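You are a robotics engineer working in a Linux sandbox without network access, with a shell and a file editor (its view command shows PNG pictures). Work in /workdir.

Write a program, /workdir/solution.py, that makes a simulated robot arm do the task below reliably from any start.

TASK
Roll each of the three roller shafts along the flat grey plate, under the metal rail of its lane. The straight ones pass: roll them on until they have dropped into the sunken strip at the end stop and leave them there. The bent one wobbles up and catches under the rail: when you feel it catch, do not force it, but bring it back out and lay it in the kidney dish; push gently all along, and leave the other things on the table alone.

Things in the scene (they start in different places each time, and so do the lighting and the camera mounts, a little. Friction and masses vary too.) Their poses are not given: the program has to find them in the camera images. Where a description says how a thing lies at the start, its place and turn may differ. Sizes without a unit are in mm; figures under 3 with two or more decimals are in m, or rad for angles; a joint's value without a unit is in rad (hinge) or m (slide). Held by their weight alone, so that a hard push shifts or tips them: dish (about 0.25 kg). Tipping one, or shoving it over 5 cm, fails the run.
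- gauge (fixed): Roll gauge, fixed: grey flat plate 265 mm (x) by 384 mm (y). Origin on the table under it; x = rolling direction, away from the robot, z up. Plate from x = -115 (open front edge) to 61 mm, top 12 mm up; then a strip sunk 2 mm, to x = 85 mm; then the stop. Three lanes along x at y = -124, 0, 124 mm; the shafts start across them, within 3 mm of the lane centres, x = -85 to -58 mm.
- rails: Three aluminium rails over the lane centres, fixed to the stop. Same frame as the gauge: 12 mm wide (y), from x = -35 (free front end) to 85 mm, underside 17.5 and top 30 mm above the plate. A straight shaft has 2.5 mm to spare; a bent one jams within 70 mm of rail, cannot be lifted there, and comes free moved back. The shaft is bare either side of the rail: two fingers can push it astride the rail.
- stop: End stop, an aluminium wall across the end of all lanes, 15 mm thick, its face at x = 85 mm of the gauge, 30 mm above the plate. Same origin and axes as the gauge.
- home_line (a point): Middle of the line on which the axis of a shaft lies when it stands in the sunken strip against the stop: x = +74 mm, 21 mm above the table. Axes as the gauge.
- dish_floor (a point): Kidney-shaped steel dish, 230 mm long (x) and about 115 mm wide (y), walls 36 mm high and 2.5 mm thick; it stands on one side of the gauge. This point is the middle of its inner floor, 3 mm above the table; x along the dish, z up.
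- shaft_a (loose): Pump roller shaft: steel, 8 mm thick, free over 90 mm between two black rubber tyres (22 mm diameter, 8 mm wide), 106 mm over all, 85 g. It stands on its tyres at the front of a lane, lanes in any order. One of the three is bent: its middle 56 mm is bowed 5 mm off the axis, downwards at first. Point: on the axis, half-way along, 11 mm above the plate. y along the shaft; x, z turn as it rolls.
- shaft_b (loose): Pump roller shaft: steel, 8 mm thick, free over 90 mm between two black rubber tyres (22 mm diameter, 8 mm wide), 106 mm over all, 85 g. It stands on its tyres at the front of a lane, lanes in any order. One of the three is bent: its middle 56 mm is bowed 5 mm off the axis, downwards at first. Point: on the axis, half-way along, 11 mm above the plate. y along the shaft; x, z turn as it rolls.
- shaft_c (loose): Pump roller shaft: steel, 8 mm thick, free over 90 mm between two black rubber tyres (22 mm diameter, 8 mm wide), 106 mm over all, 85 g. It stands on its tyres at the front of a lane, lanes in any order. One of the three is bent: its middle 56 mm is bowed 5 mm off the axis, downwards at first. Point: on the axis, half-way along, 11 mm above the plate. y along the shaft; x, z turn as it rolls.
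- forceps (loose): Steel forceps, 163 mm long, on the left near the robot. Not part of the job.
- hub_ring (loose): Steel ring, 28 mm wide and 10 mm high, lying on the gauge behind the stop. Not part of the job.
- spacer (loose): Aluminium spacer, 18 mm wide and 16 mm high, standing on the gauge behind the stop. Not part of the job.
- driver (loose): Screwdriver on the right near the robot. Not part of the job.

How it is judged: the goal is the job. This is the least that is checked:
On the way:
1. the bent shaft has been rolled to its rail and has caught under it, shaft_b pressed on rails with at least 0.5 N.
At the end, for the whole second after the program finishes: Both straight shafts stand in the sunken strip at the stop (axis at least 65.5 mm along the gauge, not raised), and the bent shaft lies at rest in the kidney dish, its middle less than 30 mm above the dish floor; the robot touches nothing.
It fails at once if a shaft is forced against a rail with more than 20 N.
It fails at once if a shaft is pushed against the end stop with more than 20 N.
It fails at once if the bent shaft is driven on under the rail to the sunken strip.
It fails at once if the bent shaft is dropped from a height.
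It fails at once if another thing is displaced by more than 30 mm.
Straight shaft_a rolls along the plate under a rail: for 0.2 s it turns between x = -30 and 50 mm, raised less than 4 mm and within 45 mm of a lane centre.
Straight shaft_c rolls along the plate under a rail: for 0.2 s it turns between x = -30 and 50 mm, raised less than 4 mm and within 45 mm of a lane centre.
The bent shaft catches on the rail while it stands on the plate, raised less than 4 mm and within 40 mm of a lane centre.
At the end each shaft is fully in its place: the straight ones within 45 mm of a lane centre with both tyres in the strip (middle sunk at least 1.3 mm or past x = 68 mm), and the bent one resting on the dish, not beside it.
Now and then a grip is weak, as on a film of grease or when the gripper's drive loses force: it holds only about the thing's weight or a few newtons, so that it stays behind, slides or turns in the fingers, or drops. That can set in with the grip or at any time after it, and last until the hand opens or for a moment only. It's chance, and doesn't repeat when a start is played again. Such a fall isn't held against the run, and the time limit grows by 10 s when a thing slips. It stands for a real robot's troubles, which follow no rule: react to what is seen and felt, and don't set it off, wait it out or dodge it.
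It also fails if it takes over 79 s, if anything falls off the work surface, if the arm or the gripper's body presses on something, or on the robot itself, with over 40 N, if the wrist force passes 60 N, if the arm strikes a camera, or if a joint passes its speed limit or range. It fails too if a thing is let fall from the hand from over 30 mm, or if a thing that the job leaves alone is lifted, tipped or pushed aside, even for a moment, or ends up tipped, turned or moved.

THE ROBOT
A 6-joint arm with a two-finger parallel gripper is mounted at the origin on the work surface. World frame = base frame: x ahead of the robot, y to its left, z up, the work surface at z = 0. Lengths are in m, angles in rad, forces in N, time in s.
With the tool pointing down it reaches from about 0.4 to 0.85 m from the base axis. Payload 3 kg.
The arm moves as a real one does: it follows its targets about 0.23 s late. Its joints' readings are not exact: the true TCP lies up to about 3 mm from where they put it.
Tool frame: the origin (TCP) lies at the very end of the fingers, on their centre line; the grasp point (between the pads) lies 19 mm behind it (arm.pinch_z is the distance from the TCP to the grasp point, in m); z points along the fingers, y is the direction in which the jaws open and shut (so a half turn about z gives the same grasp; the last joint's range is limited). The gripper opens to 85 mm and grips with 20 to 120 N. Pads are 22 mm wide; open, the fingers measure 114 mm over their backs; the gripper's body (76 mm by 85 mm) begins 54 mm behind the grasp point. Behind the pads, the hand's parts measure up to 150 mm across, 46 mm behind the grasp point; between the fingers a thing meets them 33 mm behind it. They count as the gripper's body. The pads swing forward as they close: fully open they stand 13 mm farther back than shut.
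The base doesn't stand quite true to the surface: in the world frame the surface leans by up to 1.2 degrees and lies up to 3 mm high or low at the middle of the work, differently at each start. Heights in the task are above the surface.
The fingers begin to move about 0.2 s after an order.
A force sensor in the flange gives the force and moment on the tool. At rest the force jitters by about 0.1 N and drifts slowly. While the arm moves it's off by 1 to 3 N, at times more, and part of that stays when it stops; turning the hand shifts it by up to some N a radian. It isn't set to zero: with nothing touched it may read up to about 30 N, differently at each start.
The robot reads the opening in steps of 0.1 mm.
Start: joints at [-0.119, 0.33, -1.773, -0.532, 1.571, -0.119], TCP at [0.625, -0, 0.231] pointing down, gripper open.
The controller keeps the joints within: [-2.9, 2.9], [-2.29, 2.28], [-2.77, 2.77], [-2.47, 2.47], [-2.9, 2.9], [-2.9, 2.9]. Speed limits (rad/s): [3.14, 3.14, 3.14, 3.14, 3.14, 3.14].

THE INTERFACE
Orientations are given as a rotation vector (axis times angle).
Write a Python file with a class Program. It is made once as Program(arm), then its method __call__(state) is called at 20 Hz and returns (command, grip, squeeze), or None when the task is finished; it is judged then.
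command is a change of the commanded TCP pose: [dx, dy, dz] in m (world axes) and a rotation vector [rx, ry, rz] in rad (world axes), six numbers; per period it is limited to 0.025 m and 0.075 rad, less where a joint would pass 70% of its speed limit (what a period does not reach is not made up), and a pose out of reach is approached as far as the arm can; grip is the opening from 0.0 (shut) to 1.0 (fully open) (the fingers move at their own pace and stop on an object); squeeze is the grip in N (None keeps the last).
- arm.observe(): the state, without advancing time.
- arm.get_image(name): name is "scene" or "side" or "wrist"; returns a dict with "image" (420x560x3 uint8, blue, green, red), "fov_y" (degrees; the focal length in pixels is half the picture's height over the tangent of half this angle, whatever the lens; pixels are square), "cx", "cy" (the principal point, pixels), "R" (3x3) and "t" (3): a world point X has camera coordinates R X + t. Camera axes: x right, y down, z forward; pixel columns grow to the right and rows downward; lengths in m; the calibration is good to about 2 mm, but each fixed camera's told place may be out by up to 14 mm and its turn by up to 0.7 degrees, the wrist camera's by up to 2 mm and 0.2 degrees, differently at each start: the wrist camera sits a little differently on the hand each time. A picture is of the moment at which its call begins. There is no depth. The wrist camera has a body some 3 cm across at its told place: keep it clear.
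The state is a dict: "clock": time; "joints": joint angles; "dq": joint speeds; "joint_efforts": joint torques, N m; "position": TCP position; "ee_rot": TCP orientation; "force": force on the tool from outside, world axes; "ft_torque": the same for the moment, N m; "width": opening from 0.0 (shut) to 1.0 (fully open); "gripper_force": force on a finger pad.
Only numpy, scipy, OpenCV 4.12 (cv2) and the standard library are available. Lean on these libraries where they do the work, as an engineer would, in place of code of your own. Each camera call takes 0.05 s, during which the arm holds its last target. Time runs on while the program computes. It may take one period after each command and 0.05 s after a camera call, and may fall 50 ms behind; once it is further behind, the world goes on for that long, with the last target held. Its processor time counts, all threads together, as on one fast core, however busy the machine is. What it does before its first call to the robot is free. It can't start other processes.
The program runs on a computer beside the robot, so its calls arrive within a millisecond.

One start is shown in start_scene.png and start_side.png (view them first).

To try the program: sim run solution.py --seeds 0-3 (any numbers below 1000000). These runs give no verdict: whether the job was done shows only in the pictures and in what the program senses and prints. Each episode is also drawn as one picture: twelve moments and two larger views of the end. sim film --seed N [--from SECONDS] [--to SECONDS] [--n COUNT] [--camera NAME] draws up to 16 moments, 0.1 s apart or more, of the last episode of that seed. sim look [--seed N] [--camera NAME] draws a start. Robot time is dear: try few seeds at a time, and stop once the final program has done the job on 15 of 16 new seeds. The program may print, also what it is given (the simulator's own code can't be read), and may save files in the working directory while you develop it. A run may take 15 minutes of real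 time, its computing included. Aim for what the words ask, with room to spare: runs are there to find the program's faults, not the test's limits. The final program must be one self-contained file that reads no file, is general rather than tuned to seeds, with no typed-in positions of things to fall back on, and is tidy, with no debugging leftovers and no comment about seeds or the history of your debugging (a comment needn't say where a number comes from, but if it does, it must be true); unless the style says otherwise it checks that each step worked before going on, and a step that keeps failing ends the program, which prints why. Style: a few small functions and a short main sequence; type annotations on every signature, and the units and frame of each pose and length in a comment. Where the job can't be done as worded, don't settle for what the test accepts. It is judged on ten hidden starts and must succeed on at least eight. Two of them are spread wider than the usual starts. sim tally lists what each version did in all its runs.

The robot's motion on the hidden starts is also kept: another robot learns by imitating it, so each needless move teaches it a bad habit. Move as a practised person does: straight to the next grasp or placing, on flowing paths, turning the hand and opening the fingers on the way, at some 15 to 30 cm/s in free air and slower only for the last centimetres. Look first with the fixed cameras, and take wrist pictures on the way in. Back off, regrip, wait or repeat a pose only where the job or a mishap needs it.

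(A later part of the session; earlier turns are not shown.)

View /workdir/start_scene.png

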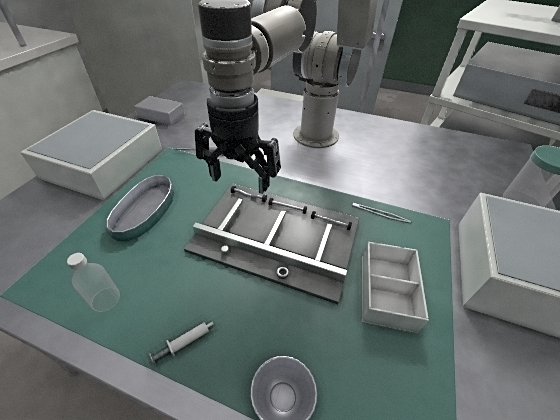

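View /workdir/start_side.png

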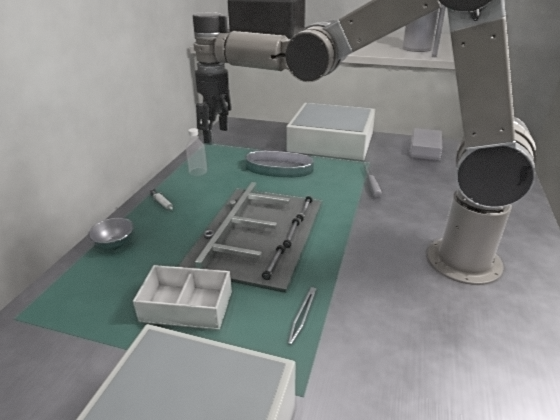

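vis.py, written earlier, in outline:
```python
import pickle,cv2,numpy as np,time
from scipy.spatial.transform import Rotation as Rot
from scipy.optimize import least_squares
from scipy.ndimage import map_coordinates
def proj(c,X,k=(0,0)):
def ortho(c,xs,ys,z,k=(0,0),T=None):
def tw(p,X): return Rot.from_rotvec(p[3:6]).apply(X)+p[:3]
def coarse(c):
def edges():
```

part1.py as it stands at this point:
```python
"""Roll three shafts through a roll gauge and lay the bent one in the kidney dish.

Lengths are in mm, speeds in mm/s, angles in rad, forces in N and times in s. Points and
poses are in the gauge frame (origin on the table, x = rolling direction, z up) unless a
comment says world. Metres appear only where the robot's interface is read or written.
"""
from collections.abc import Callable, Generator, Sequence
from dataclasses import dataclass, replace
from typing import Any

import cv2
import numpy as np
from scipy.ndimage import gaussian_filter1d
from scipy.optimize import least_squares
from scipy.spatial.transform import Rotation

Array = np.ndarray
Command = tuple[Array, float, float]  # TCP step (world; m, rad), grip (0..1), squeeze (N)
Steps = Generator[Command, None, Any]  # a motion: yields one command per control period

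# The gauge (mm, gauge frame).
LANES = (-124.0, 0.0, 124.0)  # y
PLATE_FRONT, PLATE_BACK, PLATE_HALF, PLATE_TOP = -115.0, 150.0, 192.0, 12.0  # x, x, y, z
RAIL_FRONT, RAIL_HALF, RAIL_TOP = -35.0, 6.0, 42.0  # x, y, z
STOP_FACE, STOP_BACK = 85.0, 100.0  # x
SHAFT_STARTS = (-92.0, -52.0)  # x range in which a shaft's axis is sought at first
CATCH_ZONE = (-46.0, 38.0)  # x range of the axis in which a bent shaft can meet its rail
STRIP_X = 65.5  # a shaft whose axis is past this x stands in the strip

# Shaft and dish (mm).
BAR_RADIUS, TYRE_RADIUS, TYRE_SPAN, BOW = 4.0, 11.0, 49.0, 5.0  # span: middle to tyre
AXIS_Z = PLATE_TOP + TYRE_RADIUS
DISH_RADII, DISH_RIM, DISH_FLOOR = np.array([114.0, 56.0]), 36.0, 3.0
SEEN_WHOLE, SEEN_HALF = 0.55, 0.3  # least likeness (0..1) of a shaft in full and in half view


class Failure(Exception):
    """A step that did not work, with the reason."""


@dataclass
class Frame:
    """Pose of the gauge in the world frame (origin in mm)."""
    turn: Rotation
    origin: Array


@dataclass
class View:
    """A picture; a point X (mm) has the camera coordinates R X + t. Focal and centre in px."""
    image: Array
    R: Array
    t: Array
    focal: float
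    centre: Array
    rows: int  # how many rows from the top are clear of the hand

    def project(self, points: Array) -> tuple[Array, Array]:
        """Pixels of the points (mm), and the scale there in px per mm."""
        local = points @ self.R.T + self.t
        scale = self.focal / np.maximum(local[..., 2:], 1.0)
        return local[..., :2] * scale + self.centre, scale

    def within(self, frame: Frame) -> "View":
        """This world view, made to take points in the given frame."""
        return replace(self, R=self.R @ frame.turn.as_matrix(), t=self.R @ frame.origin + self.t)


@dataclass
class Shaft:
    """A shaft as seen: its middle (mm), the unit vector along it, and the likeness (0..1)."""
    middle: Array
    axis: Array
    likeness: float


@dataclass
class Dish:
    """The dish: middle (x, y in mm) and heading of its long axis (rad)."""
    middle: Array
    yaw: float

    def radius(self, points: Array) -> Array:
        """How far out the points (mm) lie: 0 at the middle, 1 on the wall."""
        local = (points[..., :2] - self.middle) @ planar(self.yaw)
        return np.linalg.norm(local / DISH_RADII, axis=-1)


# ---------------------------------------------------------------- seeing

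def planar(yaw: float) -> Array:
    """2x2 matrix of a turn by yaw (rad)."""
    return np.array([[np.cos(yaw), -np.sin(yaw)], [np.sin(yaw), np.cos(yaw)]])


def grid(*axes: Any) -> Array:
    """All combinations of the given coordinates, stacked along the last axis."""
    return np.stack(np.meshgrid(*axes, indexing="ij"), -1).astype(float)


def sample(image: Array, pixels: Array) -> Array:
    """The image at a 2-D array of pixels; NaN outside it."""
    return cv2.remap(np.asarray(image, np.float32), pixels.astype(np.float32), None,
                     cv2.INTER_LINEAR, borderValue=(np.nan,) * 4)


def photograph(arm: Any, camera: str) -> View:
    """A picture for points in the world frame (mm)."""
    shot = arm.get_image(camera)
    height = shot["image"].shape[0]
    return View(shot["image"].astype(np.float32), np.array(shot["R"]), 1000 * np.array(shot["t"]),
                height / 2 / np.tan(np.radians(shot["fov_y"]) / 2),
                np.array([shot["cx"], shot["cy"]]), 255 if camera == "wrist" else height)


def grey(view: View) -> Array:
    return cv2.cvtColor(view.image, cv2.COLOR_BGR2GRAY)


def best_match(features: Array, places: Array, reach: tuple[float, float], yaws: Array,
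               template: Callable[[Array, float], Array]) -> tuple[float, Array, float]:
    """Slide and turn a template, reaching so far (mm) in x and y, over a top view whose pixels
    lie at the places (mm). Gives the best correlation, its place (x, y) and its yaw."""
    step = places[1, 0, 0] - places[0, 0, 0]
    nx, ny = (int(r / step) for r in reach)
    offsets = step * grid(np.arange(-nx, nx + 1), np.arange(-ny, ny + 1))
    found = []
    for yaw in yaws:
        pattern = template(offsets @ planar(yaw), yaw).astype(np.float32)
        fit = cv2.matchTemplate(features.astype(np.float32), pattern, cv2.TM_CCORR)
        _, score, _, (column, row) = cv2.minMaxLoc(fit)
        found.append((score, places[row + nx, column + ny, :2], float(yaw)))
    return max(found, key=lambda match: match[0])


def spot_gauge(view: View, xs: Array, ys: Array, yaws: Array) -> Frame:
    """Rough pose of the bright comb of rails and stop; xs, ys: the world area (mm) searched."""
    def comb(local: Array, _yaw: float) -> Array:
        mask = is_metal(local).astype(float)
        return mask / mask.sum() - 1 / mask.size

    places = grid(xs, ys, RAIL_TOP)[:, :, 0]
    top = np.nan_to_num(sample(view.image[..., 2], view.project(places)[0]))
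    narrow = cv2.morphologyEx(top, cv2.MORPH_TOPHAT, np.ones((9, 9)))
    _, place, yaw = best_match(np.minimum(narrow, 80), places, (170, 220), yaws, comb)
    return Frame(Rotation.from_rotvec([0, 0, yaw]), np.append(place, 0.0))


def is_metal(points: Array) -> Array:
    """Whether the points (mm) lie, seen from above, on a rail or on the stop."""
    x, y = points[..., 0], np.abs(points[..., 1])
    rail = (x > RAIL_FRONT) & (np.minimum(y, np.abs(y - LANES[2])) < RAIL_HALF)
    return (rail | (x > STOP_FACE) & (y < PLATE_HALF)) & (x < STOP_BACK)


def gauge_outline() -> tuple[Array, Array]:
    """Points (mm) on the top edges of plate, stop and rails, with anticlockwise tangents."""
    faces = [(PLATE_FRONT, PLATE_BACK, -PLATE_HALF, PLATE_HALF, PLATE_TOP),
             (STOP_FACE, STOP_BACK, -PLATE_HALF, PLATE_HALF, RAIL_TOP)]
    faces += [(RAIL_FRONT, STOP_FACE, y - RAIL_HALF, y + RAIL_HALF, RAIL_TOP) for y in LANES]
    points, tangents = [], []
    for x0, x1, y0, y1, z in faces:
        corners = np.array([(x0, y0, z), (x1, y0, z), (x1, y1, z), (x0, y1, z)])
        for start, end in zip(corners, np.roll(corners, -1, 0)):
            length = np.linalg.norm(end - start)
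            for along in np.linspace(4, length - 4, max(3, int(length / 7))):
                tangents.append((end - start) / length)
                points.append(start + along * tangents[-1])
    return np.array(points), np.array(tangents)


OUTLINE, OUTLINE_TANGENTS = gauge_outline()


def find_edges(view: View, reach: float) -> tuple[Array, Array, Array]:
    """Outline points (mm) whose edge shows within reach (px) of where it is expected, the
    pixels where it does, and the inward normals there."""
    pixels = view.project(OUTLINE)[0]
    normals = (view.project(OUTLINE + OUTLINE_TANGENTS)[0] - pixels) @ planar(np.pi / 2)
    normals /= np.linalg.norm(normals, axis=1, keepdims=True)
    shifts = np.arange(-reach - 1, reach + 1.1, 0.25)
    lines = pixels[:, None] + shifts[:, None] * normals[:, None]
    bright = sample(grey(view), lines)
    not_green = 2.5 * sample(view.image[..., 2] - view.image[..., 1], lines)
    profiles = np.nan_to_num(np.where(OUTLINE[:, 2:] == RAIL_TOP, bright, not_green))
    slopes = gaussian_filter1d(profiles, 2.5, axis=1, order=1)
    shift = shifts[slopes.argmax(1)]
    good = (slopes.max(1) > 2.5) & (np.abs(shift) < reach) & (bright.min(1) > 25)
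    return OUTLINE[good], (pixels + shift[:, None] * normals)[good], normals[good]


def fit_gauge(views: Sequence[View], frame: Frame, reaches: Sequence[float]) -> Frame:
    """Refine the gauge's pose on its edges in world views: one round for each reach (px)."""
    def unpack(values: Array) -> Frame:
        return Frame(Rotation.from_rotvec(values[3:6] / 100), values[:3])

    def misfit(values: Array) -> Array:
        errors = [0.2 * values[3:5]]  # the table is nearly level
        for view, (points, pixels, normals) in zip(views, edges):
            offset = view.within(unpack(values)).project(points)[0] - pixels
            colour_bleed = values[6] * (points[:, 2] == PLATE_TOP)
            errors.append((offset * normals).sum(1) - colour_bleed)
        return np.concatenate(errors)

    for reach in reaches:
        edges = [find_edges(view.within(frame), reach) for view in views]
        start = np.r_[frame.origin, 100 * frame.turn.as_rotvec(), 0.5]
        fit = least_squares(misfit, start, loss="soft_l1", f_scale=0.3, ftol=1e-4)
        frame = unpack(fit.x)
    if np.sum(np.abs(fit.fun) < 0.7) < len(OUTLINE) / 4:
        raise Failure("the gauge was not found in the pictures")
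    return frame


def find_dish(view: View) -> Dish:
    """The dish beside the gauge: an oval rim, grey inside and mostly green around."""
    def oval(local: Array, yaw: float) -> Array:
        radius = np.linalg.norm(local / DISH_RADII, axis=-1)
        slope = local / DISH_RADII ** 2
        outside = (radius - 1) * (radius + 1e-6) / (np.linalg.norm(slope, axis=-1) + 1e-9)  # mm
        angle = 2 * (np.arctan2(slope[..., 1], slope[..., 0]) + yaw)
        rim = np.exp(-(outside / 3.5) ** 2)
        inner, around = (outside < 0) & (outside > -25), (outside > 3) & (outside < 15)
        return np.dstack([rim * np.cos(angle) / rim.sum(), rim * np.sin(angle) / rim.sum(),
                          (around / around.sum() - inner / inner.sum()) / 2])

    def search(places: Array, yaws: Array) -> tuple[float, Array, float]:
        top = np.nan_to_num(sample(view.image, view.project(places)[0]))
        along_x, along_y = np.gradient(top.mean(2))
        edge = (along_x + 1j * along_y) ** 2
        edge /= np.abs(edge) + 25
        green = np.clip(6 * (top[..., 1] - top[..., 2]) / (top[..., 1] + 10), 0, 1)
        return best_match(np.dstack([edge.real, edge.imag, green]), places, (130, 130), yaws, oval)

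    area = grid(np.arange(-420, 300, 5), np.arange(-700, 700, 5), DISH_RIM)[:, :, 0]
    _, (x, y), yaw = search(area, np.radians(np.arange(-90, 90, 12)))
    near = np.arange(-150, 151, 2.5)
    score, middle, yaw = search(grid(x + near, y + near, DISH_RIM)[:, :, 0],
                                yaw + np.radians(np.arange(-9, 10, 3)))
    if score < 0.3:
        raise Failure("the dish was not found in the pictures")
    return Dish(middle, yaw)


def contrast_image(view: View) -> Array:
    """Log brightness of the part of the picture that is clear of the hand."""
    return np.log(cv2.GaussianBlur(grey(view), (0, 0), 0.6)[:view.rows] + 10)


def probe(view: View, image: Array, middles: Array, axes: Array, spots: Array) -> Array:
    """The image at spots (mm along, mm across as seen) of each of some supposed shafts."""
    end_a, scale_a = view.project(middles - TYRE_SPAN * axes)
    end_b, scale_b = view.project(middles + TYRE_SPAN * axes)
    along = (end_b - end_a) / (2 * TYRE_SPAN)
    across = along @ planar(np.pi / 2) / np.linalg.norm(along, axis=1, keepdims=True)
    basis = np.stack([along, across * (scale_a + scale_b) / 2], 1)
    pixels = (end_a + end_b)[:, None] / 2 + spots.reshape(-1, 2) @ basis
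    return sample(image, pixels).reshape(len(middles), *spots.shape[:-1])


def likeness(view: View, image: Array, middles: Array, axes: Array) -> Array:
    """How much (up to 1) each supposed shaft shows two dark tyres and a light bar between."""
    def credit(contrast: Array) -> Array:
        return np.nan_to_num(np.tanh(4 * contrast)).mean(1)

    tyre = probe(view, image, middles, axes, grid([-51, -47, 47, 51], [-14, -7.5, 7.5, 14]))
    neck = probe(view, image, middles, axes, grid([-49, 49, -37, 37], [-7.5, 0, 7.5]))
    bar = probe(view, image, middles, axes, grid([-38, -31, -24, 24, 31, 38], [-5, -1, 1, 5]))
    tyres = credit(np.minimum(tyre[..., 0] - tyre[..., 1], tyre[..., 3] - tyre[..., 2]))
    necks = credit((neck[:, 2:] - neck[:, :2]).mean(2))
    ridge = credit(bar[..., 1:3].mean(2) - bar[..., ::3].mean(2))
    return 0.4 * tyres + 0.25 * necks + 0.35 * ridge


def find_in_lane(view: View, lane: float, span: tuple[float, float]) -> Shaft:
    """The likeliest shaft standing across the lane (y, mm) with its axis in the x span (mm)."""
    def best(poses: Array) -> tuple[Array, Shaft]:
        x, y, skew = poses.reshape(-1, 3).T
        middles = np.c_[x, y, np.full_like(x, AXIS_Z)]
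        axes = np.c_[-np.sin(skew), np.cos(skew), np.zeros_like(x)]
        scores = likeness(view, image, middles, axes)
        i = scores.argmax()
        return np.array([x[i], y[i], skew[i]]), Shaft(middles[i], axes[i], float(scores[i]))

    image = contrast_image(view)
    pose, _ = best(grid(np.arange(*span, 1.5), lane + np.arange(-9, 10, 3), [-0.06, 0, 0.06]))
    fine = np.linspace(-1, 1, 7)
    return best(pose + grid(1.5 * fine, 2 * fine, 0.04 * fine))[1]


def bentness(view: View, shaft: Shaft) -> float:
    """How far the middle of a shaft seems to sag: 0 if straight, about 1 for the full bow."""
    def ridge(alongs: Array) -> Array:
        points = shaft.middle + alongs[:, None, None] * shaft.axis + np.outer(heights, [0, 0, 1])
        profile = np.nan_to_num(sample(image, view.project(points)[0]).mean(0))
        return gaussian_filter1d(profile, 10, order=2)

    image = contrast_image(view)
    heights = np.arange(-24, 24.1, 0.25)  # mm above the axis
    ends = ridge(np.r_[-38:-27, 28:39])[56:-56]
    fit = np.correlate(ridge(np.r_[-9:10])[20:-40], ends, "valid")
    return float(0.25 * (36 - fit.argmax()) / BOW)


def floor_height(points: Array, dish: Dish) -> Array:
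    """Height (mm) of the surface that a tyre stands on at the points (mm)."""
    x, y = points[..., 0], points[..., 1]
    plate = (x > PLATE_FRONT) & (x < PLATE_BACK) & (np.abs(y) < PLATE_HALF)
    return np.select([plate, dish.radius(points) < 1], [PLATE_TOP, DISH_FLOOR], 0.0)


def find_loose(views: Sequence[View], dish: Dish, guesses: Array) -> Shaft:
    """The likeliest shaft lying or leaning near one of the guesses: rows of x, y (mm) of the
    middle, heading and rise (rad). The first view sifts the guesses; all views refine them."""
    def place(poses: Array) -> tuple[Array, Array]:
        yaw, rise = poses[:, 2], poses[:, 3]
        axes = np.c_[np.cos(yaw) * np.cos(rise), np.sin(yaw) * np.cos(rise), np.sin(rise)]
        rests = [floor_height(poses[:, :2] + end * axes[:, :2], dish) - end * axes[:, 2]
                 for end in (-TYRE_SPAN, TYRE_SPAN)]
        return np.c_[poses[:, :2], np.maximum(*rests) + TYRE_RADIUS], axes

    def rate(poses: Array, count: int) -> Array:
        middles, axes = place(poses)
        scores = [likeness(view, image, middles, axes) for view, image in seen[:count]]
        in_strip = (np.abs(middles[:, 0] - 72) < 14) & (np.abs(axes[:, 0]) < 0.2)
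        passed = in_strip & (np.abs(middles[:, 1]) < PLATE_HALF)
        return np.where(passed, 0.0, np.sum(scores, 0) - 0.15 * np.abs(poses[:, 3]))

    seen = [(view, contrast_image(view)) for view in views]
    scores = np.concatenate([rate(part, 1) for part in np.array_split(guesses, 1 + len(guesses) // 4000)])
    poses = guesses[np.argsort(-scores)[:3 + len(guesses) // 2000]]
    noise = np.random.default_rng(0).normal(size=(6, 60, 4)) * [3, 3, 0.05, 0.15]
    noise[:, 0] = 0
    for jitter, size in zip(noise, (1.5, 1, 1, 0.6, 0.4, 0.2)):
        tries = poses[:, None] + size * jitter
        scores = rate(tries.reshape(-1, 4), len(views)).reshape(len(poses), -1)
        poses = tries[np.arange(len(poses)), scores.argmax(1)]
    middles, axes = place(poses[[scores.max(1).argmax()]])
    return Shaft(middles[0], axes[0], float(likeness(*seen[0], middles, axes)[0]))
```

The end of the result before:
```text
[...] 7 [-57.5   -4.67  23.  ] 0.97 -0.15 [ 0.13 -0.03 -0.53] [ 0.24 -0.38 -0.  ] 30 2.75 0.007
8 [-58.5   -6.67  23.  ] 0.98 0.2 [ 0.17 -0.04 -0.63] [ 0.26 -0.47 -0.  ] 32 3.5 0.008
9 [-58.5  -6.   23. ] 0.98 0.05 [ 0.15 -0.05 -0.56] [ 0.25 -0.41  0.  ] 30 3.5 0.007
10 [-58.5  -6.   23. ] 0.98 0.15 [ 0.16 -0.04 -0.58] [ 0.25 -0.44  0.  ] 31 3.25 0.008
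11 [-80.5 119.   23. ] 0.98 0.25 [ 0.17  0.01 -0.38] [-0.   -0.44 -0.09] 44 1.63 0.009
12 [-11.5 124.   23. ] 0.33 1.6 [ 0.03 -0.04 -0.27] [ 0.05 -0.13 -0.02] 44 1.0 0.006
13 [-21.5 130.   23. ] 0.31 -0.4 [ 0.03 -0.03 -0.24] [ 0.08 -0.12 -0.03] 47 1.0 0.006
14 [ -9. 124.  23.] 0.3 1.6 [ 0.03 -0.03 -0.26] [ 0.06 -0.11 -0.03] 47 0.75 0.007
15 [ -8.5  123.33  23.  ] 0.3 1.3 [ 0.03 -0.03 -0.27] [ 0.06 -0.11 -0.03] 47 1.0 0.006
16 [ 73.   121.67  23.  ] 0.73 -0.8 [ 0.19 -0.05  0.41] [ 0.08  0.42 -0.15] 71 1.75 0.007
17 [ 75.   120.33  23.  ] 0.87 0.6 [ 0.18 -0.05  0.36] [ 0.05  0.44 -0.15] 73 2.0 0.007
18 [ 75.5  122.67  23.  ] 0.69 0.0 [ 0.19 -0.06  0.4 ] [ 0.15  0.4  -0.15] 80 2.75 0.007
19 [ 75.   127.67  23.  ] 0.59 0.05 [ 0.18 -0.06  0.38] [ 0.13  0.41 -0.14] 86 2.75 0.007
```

```bash
cd /workdir; cat > f.py <<'E'
from vis import *
R=[]
for d in D:
    c=d['wrist'];s=d['state'];S=5
    im=cv2.resize(c['image'],None,fx=S,fy=S,interpolation=cv2.INTER_CUBIC);im=(255*(im/255)**.6).astype(np.uint8)
    for y in(-42.5,42.5,-49.5,49.5):
        q=proj(c,s['position']+np.array([(11,y,50),(11,y,13),(-11,y,13),(-11,y,50)])/1000)
        cv2.polylines(im,[np.round((q+.5)*S-.5).astype(np.int32)],False,(0,0,255))
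    R.append(np.hstack([im[255*S:325*S,85*S:145*S],im[255*S:325*S,330*S:385*S]]))
cv2.imwrite('pics/a.png',np.vstack([np.hstack(R[i:i+3]) for i in range(0,12,3)]))
E
python3 f.py
```

View /workdir/pics/a.png

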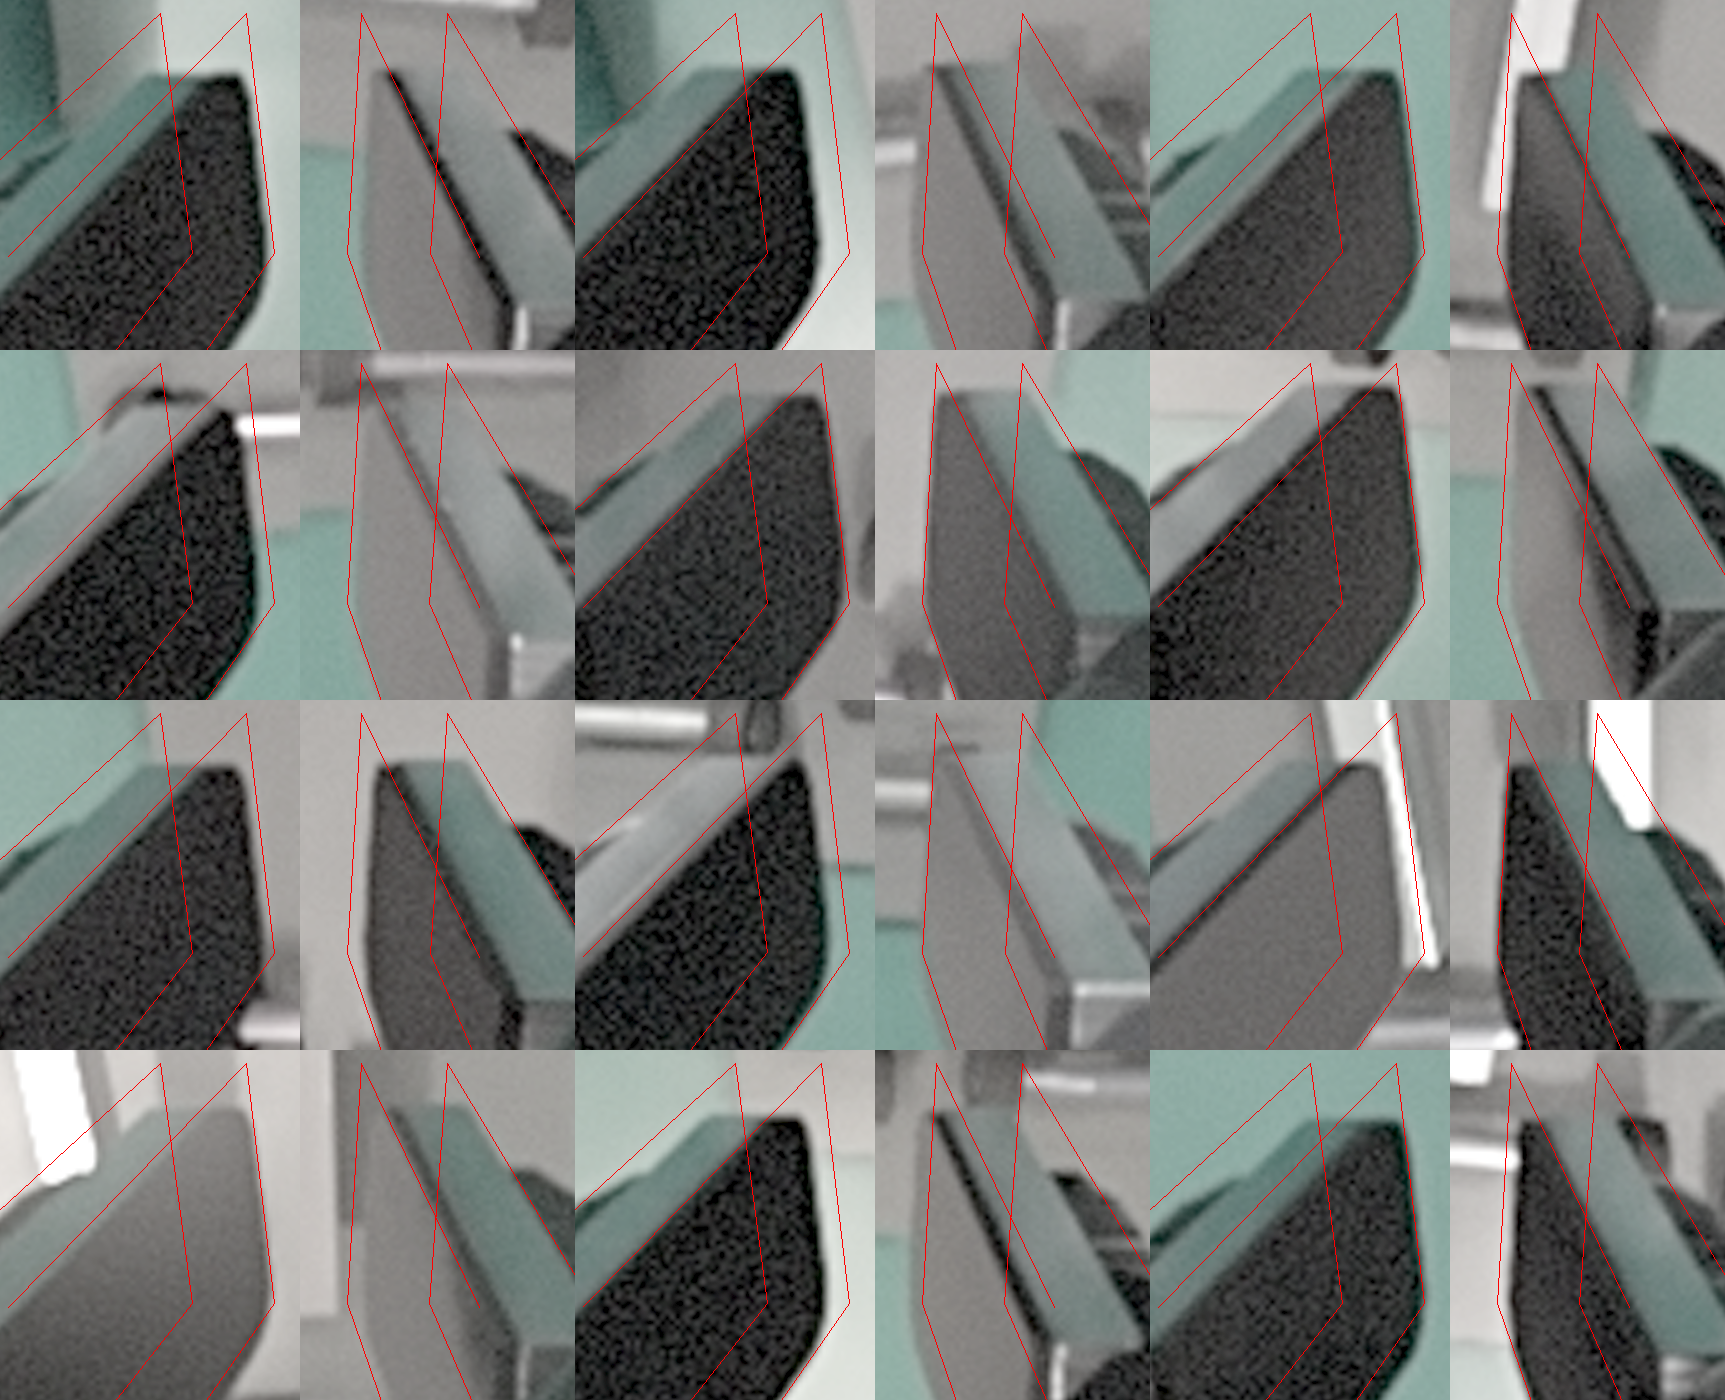

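```bash
cd /workdir; python3 - <<'E'
s=open('part1.py').read()
s=s.replace('''    rows: int  # how many rows from the top are clear of the hand
''','')
a=s.index('def photograph');b=s.index('def grey')
s=s[:a]+'''def photograph(arm: Any, camera: str) -> View:
    """A picture for points in the world frame (mm); the wrist's is NaN where the hand shows."""
    opening = arm.observe()["width"] * FULL_OPENING
    shot = arm.get_image(camera)
    image = shot["image"].astype(np.float32)
    if camera == "wrist":
        image[FINGER_ROW:, :int(GAP_COLUMN - GAP_SCALE * opening)] = np.nan
        image[FINGER_ROW:, int(GAP_COLUMN + GAP_SCALE * opening):] = np.nan
        image[PALM_ROW:] = np.nan
    focal = len(image) / 2 / np.tan(np.radians(shot["fov_y"]) / 2)
    return View(image, np.array(shot["R"]), 1000 * np.array(shot["t"]), focal,
                np.array([shot["cx"], shot["cy"]]))


'''+s[b:]
s=s.replace('''    """Log brightness of the part of the picture that is clear of the hand."""
    return np.log(cv2.GaussianBlur(grey(view), (0, 0), 0.6)[:view.rows] + 10)''','''    """Log brightness, whose differences do not depend on the lighting."""
    return np.log(cv2.GaussianBlur(grey(view), (3, 3), 0.6) + 10)''')
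s=s.replace('''SEEN_WHOLE, SEEN_HALF = 0.55, 0.3  # least likeness (0..1) of a shaft in full and in half view
''','''SEEN = 0.45  # least likeness (0..1) at which a shaft counts as seen

# The hand (mm), and where it shows in the wrist picture (px).
FULL_OPENING, PUSH_OPENING, GRASP_OPENING, EMPTY_OPENING = 85.0, 56.0, 36.0, 4.0
PAD_HALF, FINGER_THICKNESS = 11.0, 12.0
PUSH_LEAD = 14.0  # how far a pushed shaft's axis runs ahead of the fingers' centre line
FINGER_ROW, PALM_ROW, GAP_COLUMN, GAP_SCALE = 252, 335, 238, 1.15  # scale: half gap per mm

# Motion. Heights are those of the fingertips (mm, gauge frame).
PERIOD = 0.05
PUSH_Z, HOP_Z, CARRY_Z, LOOKOUT_Z = PLATE_TOP + 6.0, RAIL_TOP + 16.0, 95.0, 170.0
GRIP_DEPTH = 6.5  # fingertips below the axis of a gripped shaft
FREE, NEAR, ROLL, CREEP = 250.0, 70.0, 70.0, 6.0  # mm/s
ACCELERATION = 700.0  # mm/s^2
POSE_SCALE = np.array([1.0, 1.0, 1.0, 180.0])  # a turn of 1 rad counts as 180 mm of path
SQUEEZE, CATCH_FORCE, BUMP_FORCE = 25.0, 2.2, 7.0  # N
TRIES = 4
''')
a=s.index('def find_dish')
s=s[:a]+'''def recentre(view: View, frame: Frame) -> Frame:
    """Shift the gauge's frame in x and y onto the metal edges of a close view in that frame."""
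    points, pixels, normals = find_edges(view, 9)
    metal = points[:, 2] == RAIL_TOP

    def misfit(shift: Array) -> Array:
        offset = view.project(points[metal] + np.append(shift, 0))[0] - pixels[metal]
        return np.append((offset * normals[metal]).sum(1), 0.7 * shift)

    shift = least_squares(misfit, np.zeros(2), loss="soft_l1").x
    return Frame(frame.turn, frame.origin + frame.turn.apply(np.append(shift, 0)))


'''+s[a:]
s+='''

def survey(arm: Any) -> tuple[Frame, Frame, Dish, list[Shaft], int]:
    """The first look. Gives the gauge's world pose by the wrist camera and by the scene camera,
    the dish, the shaft of each lane, and the index of the one that seems most bent."""
    scene, wrist = photograph(arm, "scene"), photograph(arm, "wrist")
    rough = spot_gauge(scene, np.arange(230, 950, 4), np.arange(-460, 460, 4),
                       np.radians(np.arange(-36, 37, 2)))
    by_scene = fit_gauge(scene, rough)
    x, y, _ = by_scene.origin
    rough = spot_gauge(wrist, x + np.arange(-210, 210, 3), y + np.arange(-260, 260, 3),
                       by_scene.turn.as_rotvec()[2] + np.radians([-1, 0, 1]))
    scene = scene.within(by_scene)
    shafts = [find_in_lane(scene, lane, SHAFT_STARTS) for lane in LANES]
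    suspect = int(np.argmax([bentness(scene, shaft) for shaft in shafts]))
    return fit_gauge(wrist, rough), by_scene, find_dish(scene), shafts, suspect


# ---------------------------------------------------------------- moving

def tip_setback(opening: float) -> float:
    """How far (mm) the fingertips stand behind the TCP at an opening (mm): they swing on links."""
    return 58.0 - np.sqrt(57.0 ** 2 - (opening / 2 - 5.5) ** 2)


def plan(start: Array, legs: Sequence[Sequence[float]], blend: float) -> Array:
    """Poses, one per period, from rest to rest along legs (x, y, z, yaw, speed) whose corners
    are rounded over up to blend (mm)."""
    corners = np.vstack([start, np.array(legs)[:, :4]]) * POSE_SCALE
    lengths = np.linalg.norm(np.diff(corners, axis=0), axis=1) + 1e-6
    ends = np.r_[0, np.cumsum(lengths)]
    along = np.linspace(0, ends[-1], int(2 * ends[-1]) + 5)
    path = make_interp_spline(ends, corners, k=1)(along)
    headings = np.diff(corners, axis=0) / lengths[:, None]
    for i in range(1, len(legs)):
        radius = min(blend, lengths[i - 1] / 2, lengths[i] / 2)
        bulge = np.maximum(radius - np.abs(along - ends[i]), 0) ** 2 / (4 * radius)
        path += np.outer(bulge, headings[i] - headings[i - 1])
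    gaps = np.linalg.norm(np.diff(path, axis=0), axis=1) + 1e-9
    bends = np.linalg.norm(np.diff(np.diff(path, axis=0) / gaps[:, None], axis=0), axis=1)
    speed = np.array(legs)[np.searchsorted(ends[1:-1], along), 4]
    speed = np.minimum(speed, np.r_[0, np.sqrt(2 * ACCELERATION * gaps[1:] / (bends + 1e-9)), 0])
    ramp = 2 * ACCELERATION * np.r_[0, np.cumsum(gaps)]
    speeding = np.minimum.accumulate(speed ** 2 - ramp) + ramp
    braking = np.minimum.accumulate((speed ** 2 + ramp)[::-1])[::-1] - ramp
    speed = np.sqrt(np.maximum(np.minimum(speeding, braking), 1e-9))
    times = np.r_[0, np.cumsum(2 * gaps / (speed[1:] + speed[:-1]))]
    ticks = np.linspace(0, times[-1], int(np.ceil(times[-1] / PERIOD)) + 1)[1:]
    return make_interp_spline(times, path, k=1)(ticks) / POSE_SCALE


class Hand:
    """The hand, pointing down at the gauge. A pose is x, y, z (mm, gauge frame) of the point
    between the fingertips, and yaw (rad): at 0 the jaws open along y and the camera is at +x."""
    DOWN = Rotation.from_rotvec([np.pi, 0, 0])

    def __init__(self, arm: Any, frame: Frame, scene_frame: Frame) -> None:
        self.arm, self.frame, self.scene_frame = arm, frame, scene_frame
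        self.state = arm.observe()
        self.sent_place = 1000 * np.array(self.state["position"])  # commanded TCP (world, mm)
        self.sent_turn = Rotation.from_rotvec(self.state["ee_rot"])
        self.opening = FULL_OPENING  # commanded (mm)

    def pose_of(self, place: Array, turn: Rotation) -> Array:
        """The pose that belongs to a TCP place (world, mm) and turn."""
        back = self.frame.turn.inv()
        tips = back.apply(place - self.frame.origin) + [0, 0, tip_setback(self.opening)]
        return np.append(tips, (back * turn * self.DOWN).as_rotvec()[2])

    def target(self) -> Array:
        return self.pose_of(self.sent_place, self.sent_turn)

    def actual(self) -> Array:
        return self.pose_of(1000 * self.state["position"], Rotation.from_rotvec(self.state["ee_rot"]))

    def force(self) -> Array:
        """Force reading (N, gauge axes), with the sensor's offset still in it."""
        return self.frame.turn.inv().apply(self.state["force"])

    def gap(self) -> float:
        """Measured opening (mm)."""
        return self.state["width"] * FULL_OPENING

    def is_empty(self) -> bool:
        return self.gap() < EMPTY_OPENING

    def look(self, camera: str = "wrist") -> View:
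        """A picture for points in the gauge frame."""
        return photograph(self.arm, camera).within(self.frame if camera == "wrist" else self.scene_frame)

    def step(self, pose: Array) -> Steps:
        """Command a pose for one period."""
        place = self.frame.origin + self.frame.turn.apply(pose[:3] - [0, 0, tip_setback(self.opening)])
        turn = self.frame.turn * Rotation.from_rotvec([0, 0, pose[3]]) * self.DOWN
        change = np.r_[(place - self.sent_place) / 1000, (turn * self.sent_turn.inv()).as_rotvec()]
        self.sent_place, self.sent_turn = place, turn
        yield change, self.opening / FULL_OPENING, SQUEEZE
        self.state = self.arm.observe()

    def move(self, *legs: Sequence[float], blend: float = 25.0,
             until: Callable[[], bool] = lambda: False) -> Steps:
        """Follow legs (x, y, z, yaw, speed). Gives True if the condition cut the motion short."""
        for pose in plan(self.target(), legs, blend):
            yield from self.step(pose)
            if until():
                return True
        return False

    def wait(self, seconds: float, until: Callable[[], bool] = lambda: False) -> Steps:
        """Hold the target. Gives True if the condition ended the wait."""
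        for _ in range(round(seconds / PERIOD)):
            yield from self.step(self.target())
            if until():
                return True
        return False

    def feel(self, direction: Sequence[float], limit: float, *legs: Sequence[float]) -> Steps:
        """Follow legs until the resistance in the direction rises by limit (N), then give way at
        once, as the arm is stiff and late. Gives the peak resistance (N), or 0 if there was none."""
        def resistance() -> float:
            readings.append(-self.force() @ direction)
            return readings[-1] - np.median(readings[-60:])

        readings = [-self.force() @ direction] * 3
        if not ((yield from self.move(*legs, until=lambda: resistance() > limit))
                or (yield from self.wait(0.15, until=lambda: resistance() > limit))):
            return 0.0
        peak, relief = resistance(), self.target()
        relief[:3] -= np.multiply(direction, (relief - self.actual())[:3] @ direction + 1.0)
        for _ in range(3):
            yield from self.step(relief)
            peak = max(peak, resistance())
        return peak


# ---------------------------------------------------------------- the job

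def get_behind(hand: Hand, lane: float, shaft_x: float, passed: float | None) -> Steps:
    """Hop over the rails and lower the fingers behind the shaft at shaft_x in the lane (mm). On the
    way, look at the lane just rolled (y, or None): gives False if its shaft is not in the strip."""
    def glance() -> bool:
        if passed is None or seen or hand.actual()[0] > x - 12:
            return False
        seen.append(find_in_lane(hand.look(), passed, (RAIL_FRONT, STOP_FACE - 8)))
        return seen[0].likeness < SEEN or seen[0].middle[0] < STRIP_X

    seen: list[Shaft] = []
    hand.opening = PUSH_OPENING
    x, y, z, _ = hand.target()
    start = shaft_x - PUSH_LEAD - 9
    legs = [(x - 25, y, HOP_Z, 0, FREE)] if z < RAIL_TOP else []
    legs += [(start, lane, HOP_Z, 0, FREE), (start, lane, PUSH_Z + 10, 0, FREE)]
    return not (yield from hand.move(*legs, (start, lane, PUSH_Z, 0, NEAR), until=glance))


def roll(hand: Hand, lane: float, suspect: bool) -> Steps:
    """Roll the shaft ahead of the fingers along the lane (y, mm), creeping where it may catch
    unless it looks straight. Gives True if it caught, False once it is rolled to the strip."""
    def to(shaft_x: float, speed: float) -> tuple[float, ...]:
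        return shaft_x - PUSH_LEAD, middle, PUSH_Z, 0, speed

    view = hand.look()
    ahead = hand.target()[0] + PUSH_LEAD
    shaft = find_in_lane(view, lane, (ahead, ahead + 50))
    if shaft.likeness < SEEN:
        raise Failure(f"no shaft is seen ahead of the fingers in the lane at y = {lane:.0f} mm")
    looks_bent = bentness(view, shaft) > 0.6
    hand.frame = recentre(view, hand.frame)
    middle = hand.target()[1]
    if suspect or looks_bent:
        if ahead < CATCH_ZONE[0]:
            yield from hand.move(to(CATCH_ZONE[0], ROLL / 2))
        while peak := (yield from hand.feel(FORWARD, CATCH_FORCE, to(CATCH_ZONE[1], CREEP))):
            if peak > 1.5 * CATCH_FORCE:
                return True
        if suspect and looks_bent:
            raise Failure("the bent shaft was not felt to catch, and must not be driven on")
    if (yield from hand.feel(FORWARD, BUMP_FORCE, to(STRIP_X - 10, ROLL), to(STRIP_X + 1.5, ROLL / 2))):
        raise Failure(f"a straight shaft is blocked in the lane at y = {lane:.0f} mm")
    return False


def let_roll_back(hand: Hand, lane: float, start_x: float, dish: Dish) -> Steps:
    """Ease off the caught shaft, which began at start_x (mm), and turn the hand above it.
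    Gives the shaft as seen once it rests, and the side (+1 or -1 in y) the camera is on."""
    x, y, _, _ = hand.target()
    caught_x = x + PUSH_LEAD
    expected = max(start_x + 12, caught_x - 18)
    side = 1.0 if dish.yaw > 0 else -1.0
    yield from hand.move((x - 10, y, PUSH_Z + 3, 0, ROLL / 2), (x - 14, y, HOP_Z, 0, FREE),
                         (expected, lane - side * 24, HOP_Z, side * np.pi / 2, FREE), blend=12)
    span = (start_x - 25, caught_x + 35)
    shaft = yield from watch(hand, lambda view: find_in_lane(view, lane, span))
    return shaft


def watch(hand: Hand, find: Callable[[View], Shaft]) -> Steps:
    """Look at a shaft until two wrist pictures running show it in the same place."""
    shaft = find(hand.look())
    for _ in range(10):
        yield from hand.wait(0.1)
        before, shaft = shaft, find(hand.look())
        if np.linalg.norm(np.cross(shaft.middle - before.middle, shaft.axis)[2]) < 1.5:
            break
    return shaft


def clearance(pose: Array, dish: Dish) -> float:
    """Room (mm, up to 6) around the open fingers at a pose, to rails, stop, plate and dish wall."""
    for room in range(7):
        reach = GRASP_OPENING / 2 + FINGER_THICKNESS + room
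        area = grid(np.linspace(-1, 1, 13) * (PAD_HALF + room), np.linspace(-1, 1, 31) * reach)
        points = pose[:2] + area @ planar(pose[3]).T
        wall = np.abs(dish.radius(points) - 1) < 0.04
        if np.any(is_metal(points) | wall | (floor_height(points, dish) > pose[2] - 1)):
            return room - 1.0
    return 6.0


def choose_grasp(shaft: Shaft, dish: Dish, now: Array) -> tuple[Array, float]:
    """The grasp pose with most room and least turning from the pose now, and how far (mm) the
    shaft's middle then lies towards the camera. The bow hangs too low to be gripped well."""
    options = []
    for axis in (shaft.axis, -shaft.axis):
        yaw = np.arctan2(axis[1], axis[0])
        for offset in (*range(14, 31, 2), *range(-14, -31, -2)):
            pose = np.append(shaft.middle - offset * axis - [0, 0, GRIP_DEPTH], yaw)
            cost = abs(yaw - now[3]) + 0.1 * abs(abs(offset) - 20) + (offset < 0)
            if abs(yaw) < 2.0:
                options.append((cost - 2 * clearance(pose, dish), pose, float(offset)))
    _, pose, offset = min(options, key=lambda option: option[0])
    if clearance(pose, dish) < 0:
        raise Failure("the bent shaft lies where the fingers have no room to grip it")
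    return pose, offset


def pick(hand: Hand, pose: Array) -> Steps:
    """Close the fingers at the grasp pose. Gives True if they hold the shaft."""
    x, y, z, yaw = pose
    hand.opening = GRASP_OPENING
    z += tip_setback(GRASP_OPENING) - tip_setback(2 * BAR_RADIUS)
    above = max(HOP_Z - 6, z + 20)
    if (yield from hand.feel(DOWNWARD, BUMP_FORCE, (x, y, above, yaw, FREE),
                             (x, y, z + 6, yaw, NEAR), (x, y, z, yaw, NEAR / 2))):
        return False
    hand.opening = 0.0
    yield from hand.wait(1.0, until=lambda: hand.gap() < 2 * BAR_RADIUS + BOW)
    yield from hand.wait(0.15)
    return not hand.is_empty()


def lay_in_dish(hand: Hand, dish: Dish, offset: float) -> Steps:
    """Draw the gripped shaft clear of its rail, carry it to the dish and set it down there; its
    middle is offset (mm) towards the camera. Stops early if the shaft slips out."""
    x, y, z, yaw = hand.target()
    legs = []
    if RAIL_FRONT - 18 < x < STOP_FACE and abs(y) < PLATE_HALF and abs(np.cos(yaw)) < 0.3 and z < AXIS_Z:
        legs = [(x - 2, y, z + 3, yaw, NEAR / 2), (min(x - 6, RAIL_FRONT - 18), y, z + 3.5, yaw, NEAR)]
        x = legs[-1][0] - 4
    heading = dish.yaw + np.pi * round((yaw - dish.yaw) / np.pi * 0.6)
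    spot = dish.middle - planar(heading) @ [offset, 0]
    down = DISH_FLOOR + TYRE_RADIUS - GRIP_DEPTH
    legs += [(x, y, CARRY_Z, yaw, FREE), (*spot, CARRY_Z, heading, FREE),
             (*spot, down + 20, heading, FREE), (*spot, down + 5, heading, NEAR)]
    if (yield from hand.move(*legs, blend=40, until=hand.is_empty)):
        return False
    yield from hand.feel(DOWNWARD, CATCH_FORCE, (*spot, down - 6, heading, 1.5 * CREEP))
    z = hand.target()[2]
    hand.opening = GRASP_OPENING
    yield from hand.wait(1.0, until=lambda: hand.gap() > 2 * BAR_RADIUS + BOW)
    yield from hand.move((*spot, z + 45, heading, FREE), (*lookout(dish.middle, heading, CARRY_Z), FREE))
    return True


def lookout(place: Array, yaw: float, z: float) -> Array:
    """The pose at height z (mm) from which the wrist camera sees around a place (x, y in mm)."""
    return np.r_[place - planar(yaw) @ [0.3 * z + 15, 0], z, yaw]


def find_shaft(hand: Hand, dish: Dish, place: Array, reach: float) -> Steps:
    """The bent shaft, at rest within reach (mm) of a place (x, y in mm)."""
    near = np.arange(-reach, reach + 1, 4.0)
    guesses = grid(place[0] + near, place[1] + near, np.radians(np.arange(0, 180, 6)), 0)
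    shaft = find_loose([hand.look(), hand.look("scene")], dish, guesses.reshape(-1, 4))
    yield from ()
    return shaft


def discard(hand: Hand, dish: Dish, shaft: Shaft) -> Steps:
    """Put the bent shaft in the dish; if it slips on the way, find it and pick it up again."""
    for _ in range(TRIES):
        pose, offset = choose_grasp(shaft, dish, hand.target())
        if abs(pose[0] - RAIL_FRONT) < 14:
            pose[0] -= 5
        if (yield from pick(hand, pose)) and (yield from lay_in_dish(hand, dish, offset)):
            shaft = yield from find_shaft(hand, dish, dish.middle, 40)
            return
        return


def job(arm: Any) -> Steps:
    """The straight-looking shafts first, so that the bent one is carried over empty lanes."""
    frame, scene_frame, dish, shafts, suspect = survey(arm)
    hand = Hand(arm, frame, scene_frame)
    passed = None
    for i in sorted(range(len(LANES)), key=lambda i: -abs(i - suspect)):
        start_x = shafts[i].middle[0] if shafts[i].likeness > 0.7 else SHAFT_STARTS[0]
        if not (yield from get_behind(hand, LANES[i], start_x, passed)):
            raise Failure("not in strip")
        passed = LANES[i]
        if (yield from roll(hand, LANES[i], i == suspect)):
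            passed = None
            shaft = yield from let_roll_back(hand, LANES[i], start_x, dish)
            yield from discard(hand, dish, shaft)


class Program:
    """Runs the job one control period at a time."""

    def __init__(self, arm: Any) -> None:
        cv2.setNumThreads(1)
        self.steps = job(arm)

    def __call__(self, state: dict[str, Any]) -> Command | None:
        try:
            return next(self.steps, None)
        except Failure as failure:
            print(f"Stopped at {state['clock']:.1f} s: {failure}")
            return None
'''
s=s.replace("from scipy.ndimage","from scipy.interpolate import make_interp_spline\nfrom scipy.ndimage")
s=s.replace("TRIES = 4\n","FORWARD, DOWNWARD = (1.0, 0.0, 0.0), (0.0, 0.0, -1.0)\nTRIES = 4\n")
a=s.index('def fit_gauge');b=s.index('def recentre')
s=s[:a]+'''def fit_gauge(view: View, frame: Frame) -> Frame:
    """Refine a rough pose of the gauge on its edges in a world view."""
    def unpack(values: Array) -> Frame:
        return Frame(Rotation.from_rotvec(values[3:6] / 100), values[:3])

    def misfit(values: Array) -> Array:
        offset = view.within(unpack(values)).project(points)[0] - pixels
        colour_bleed = values[6] * (points[:, 2] == PLATE_TOP)
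        lean = 0.2 * values[3:5]  # the table is nearly level
        return np.append((offset * normals).sum(1) - colour_bleed, lean)

    for reach in (5, 3, 2):
        points, pixels, normals = find_edges(view.within(frame), reach)
        start = np.r_[frame.origin, 100 * frame.turn.as_rotvec(), 0.5]
        fit = least_squares(misfit, start, loss="soft_l1", f_scale=0.3, ftol=1e-4)
        frame = unpack(fit.x)
    if np.sum(np.abs(fit.fun) < 0.7) < len(OUTLINE) / 5:
        raise Failure("the gauge was not found in the pictures")
    return frame


'''+s[b:]
open('solution.py','w').write(s)
E
cat > tail.py <<'E'

# ---- dev logging
import pickle as _pk, inspect as _in
np.set_printoptions(precision=2,suppress=True,linewidth=200)
_L=[];_I=[];_T=[0];_H=[]
def _wrap(name,owner=None):
    f=getattr(owner,name) if owner else globals()[name]
    def show(r):
        if isinstance(r,Frame): r=(r.origin,r.turn.as_rotvec()*100)
        print('%.2f'%_T[0],name,r, _H[0].actual() if _H and name=='feel' else '')
    if _in.isgeneratorfunction(f):
        def g(*a,**k):
            r=yield from f(*a,**k);show(r);return r
    else:
        def g(*a,**k):
            r=f(*a,**k);show(r);return r
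    if owner:setattr(owner,name,g)
    else:globals()[name]=g
for _n in 'fit_gauge recentre find_dish find_in_lane bentness find_loose choose_grasp pick lay_in_dish'.split():_wrap(_n)
_wrap('feel',Hand)
_st=Hand.step
def _step(s,p):
    _H[:]=[s];_L.append(np.r_[s.state['clock'],p,s.actual(),s.force(),s.gap(),s.state['gripper_force'],s.state['joints'],s.state['ft_torque']]);yield from _st(s,p)
Hand.step=_step
_lk=Hand.look
def _look(s,c='wrist'):
    v=_lk(s,c);_I.append((_T[0],c,v));return v
Hand.look=_look
_P=Program
class Program(_P):
    def __call__(s,st):
        _T[0]=st['clock'];r=super().__call__(st)
        if r is None and _H:
            k='%d_%d'%tuple(_H[0].scene_frame.origin[:2]);print('log',k)
            _pk.dump((np.array(_L),[(t,c,dict(vars(v),image=v.image.astype(np.float16))) for t,c,v in _I]),open(f'data/log_{k}.pkl','wb'))
        return r
E
rm part1.py; cat solution.py tail.py > dev.py; sim run dev.py --seeds 3
```

```text
seed 3: ran (24.4 s, 0.15 s of it while the program computed)
  peaks (forces smoothed over 0.04 s; joint_speed as a share of its limit): {'wrist_N': 10.87, 'joint_speed': 0.45}
  printed:
    0.00 fit_gauge (array([616.25,  -3.46,  -6.96]), array([ 0.54, -2.97,  2.47])) 
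    0.00 find_in_lane Shaft(middle=array([ -77.  , -126.33,   23.  ]), axis=array([0.03, 1.  , 0.  ]), likeness=0.9209517240524292) 
    0.00 find_in_lane Shaft(middle=array([-68.  ,  -3.67,  23.  ]), axis=array([-0.,  1.,  0.]), likeness=0.9287401437759399) 
    0.00 find_in_lane Shaft(middle=array([-85.5 , 122.67,  23.  ]), axis=array([-0.03,  1.  ,  0.  ]), likeness=0.9430516958236694) 
    0.00 bentness 0.05 
    0.00 bentness 0.9 
    0.00 bentness 0.0 
    0.00 fit_gauge (array([611.88,  -7.03,   0.73]), array([ 0.36, -1.43,  1.99])) 
    0.00 find_dish Dish(middle=array([-165. ,  332.5]), yaw=-0.15707963267948966) 
    1.85 find_in_lane Shaft(middle=array([ -72.  , -127.67,   23.  ]), axis=array([0.04, 1.  , 0.  ]), likeness=0.9841263294219971) 
    1.85 bentness -0.25 
    1.85 recentre (array([613.55,  -7.19,   0.76]), array([ 0.36, -1.43,  1.99])) 
    4.55 feel 0.0 [  50.79 -123.74   18.53   -0.  ]
    5.05 find_in_lane Shaft(middle=array([  73.  , -127.67,   23.  ]), axis=array([-0.,  1.,  0.]), likeness=0.9878518581390381) 
    6.60 find_in_lane Shaft(middle=array([-82.  , 119.67,  23.  ]), axis=array([-0.01,  1.  ,  0.  ]), likeness=0.9867250323295593) 
    6.60 bentness 0.35 
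    6.60 recentre (array([614.26,  -7.21,   0.77]), array([ 0.36, -1.43,  1.99])) 
    9.40 feel 0.0 [ 50.73 123.93  18.52  -0.  ]
    9.90 find_in_lane Shaft(middle=array([ 73., 125.,  23.]), axis=array([-0.,  1.,  0.]), likeness=0.9941112995147705) 
    11.00 find_in_lane Shaft(middle=array([-65.5,  -5. ,  23. ]), axis=array([-0.,  1.,  0.]), likeness=0.9763007164001465) 
    11.00 bentness 1.4 
    11.00 recentre (array([614.08,  -7.23,   0.76]), array([ 0.36, -1.43,  1.99])) 
    14.15 feel 7.49550605830664 [-49.52   0.16  18.29  -0.  ]
    16.15 find_in_lane Shaft(middle=array([-36.5 ,  -1.33,  23.  ]), axis=array([-0.01,  1.  ,  0.  ]), likeness=0.9671190977096558) 
    16.30 find_in_lane Shaft(middle=array([-36.,   0.,  23.]), axis=array([0.03, 1.  , 0.  ]), likeness=0.9714752435684204) 
    16.30 choose_grasp (array([-35.36,  23.99,  16.5 ,  -1.6 ]), 24.0) 
    17.35 feel 0.0 [-40.39  23.95  20.83  -1.6 ]
    17.90 pick True 
    21.95 feel 12.502796391232552 [-187.69  336.48    7.72   -0.16]
    23.00 lay_in_dish True 
    23.00 find_loose Shaft(middle=array([-165.87,  304.25,   17.68]), axis=array([-1.  ,  0.06, -0.08]), likeness=0.963282585144043) 
    log 616_-3
seed 3 drawn, picture: /workdir/pics/film_14_3.png
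1 run
```

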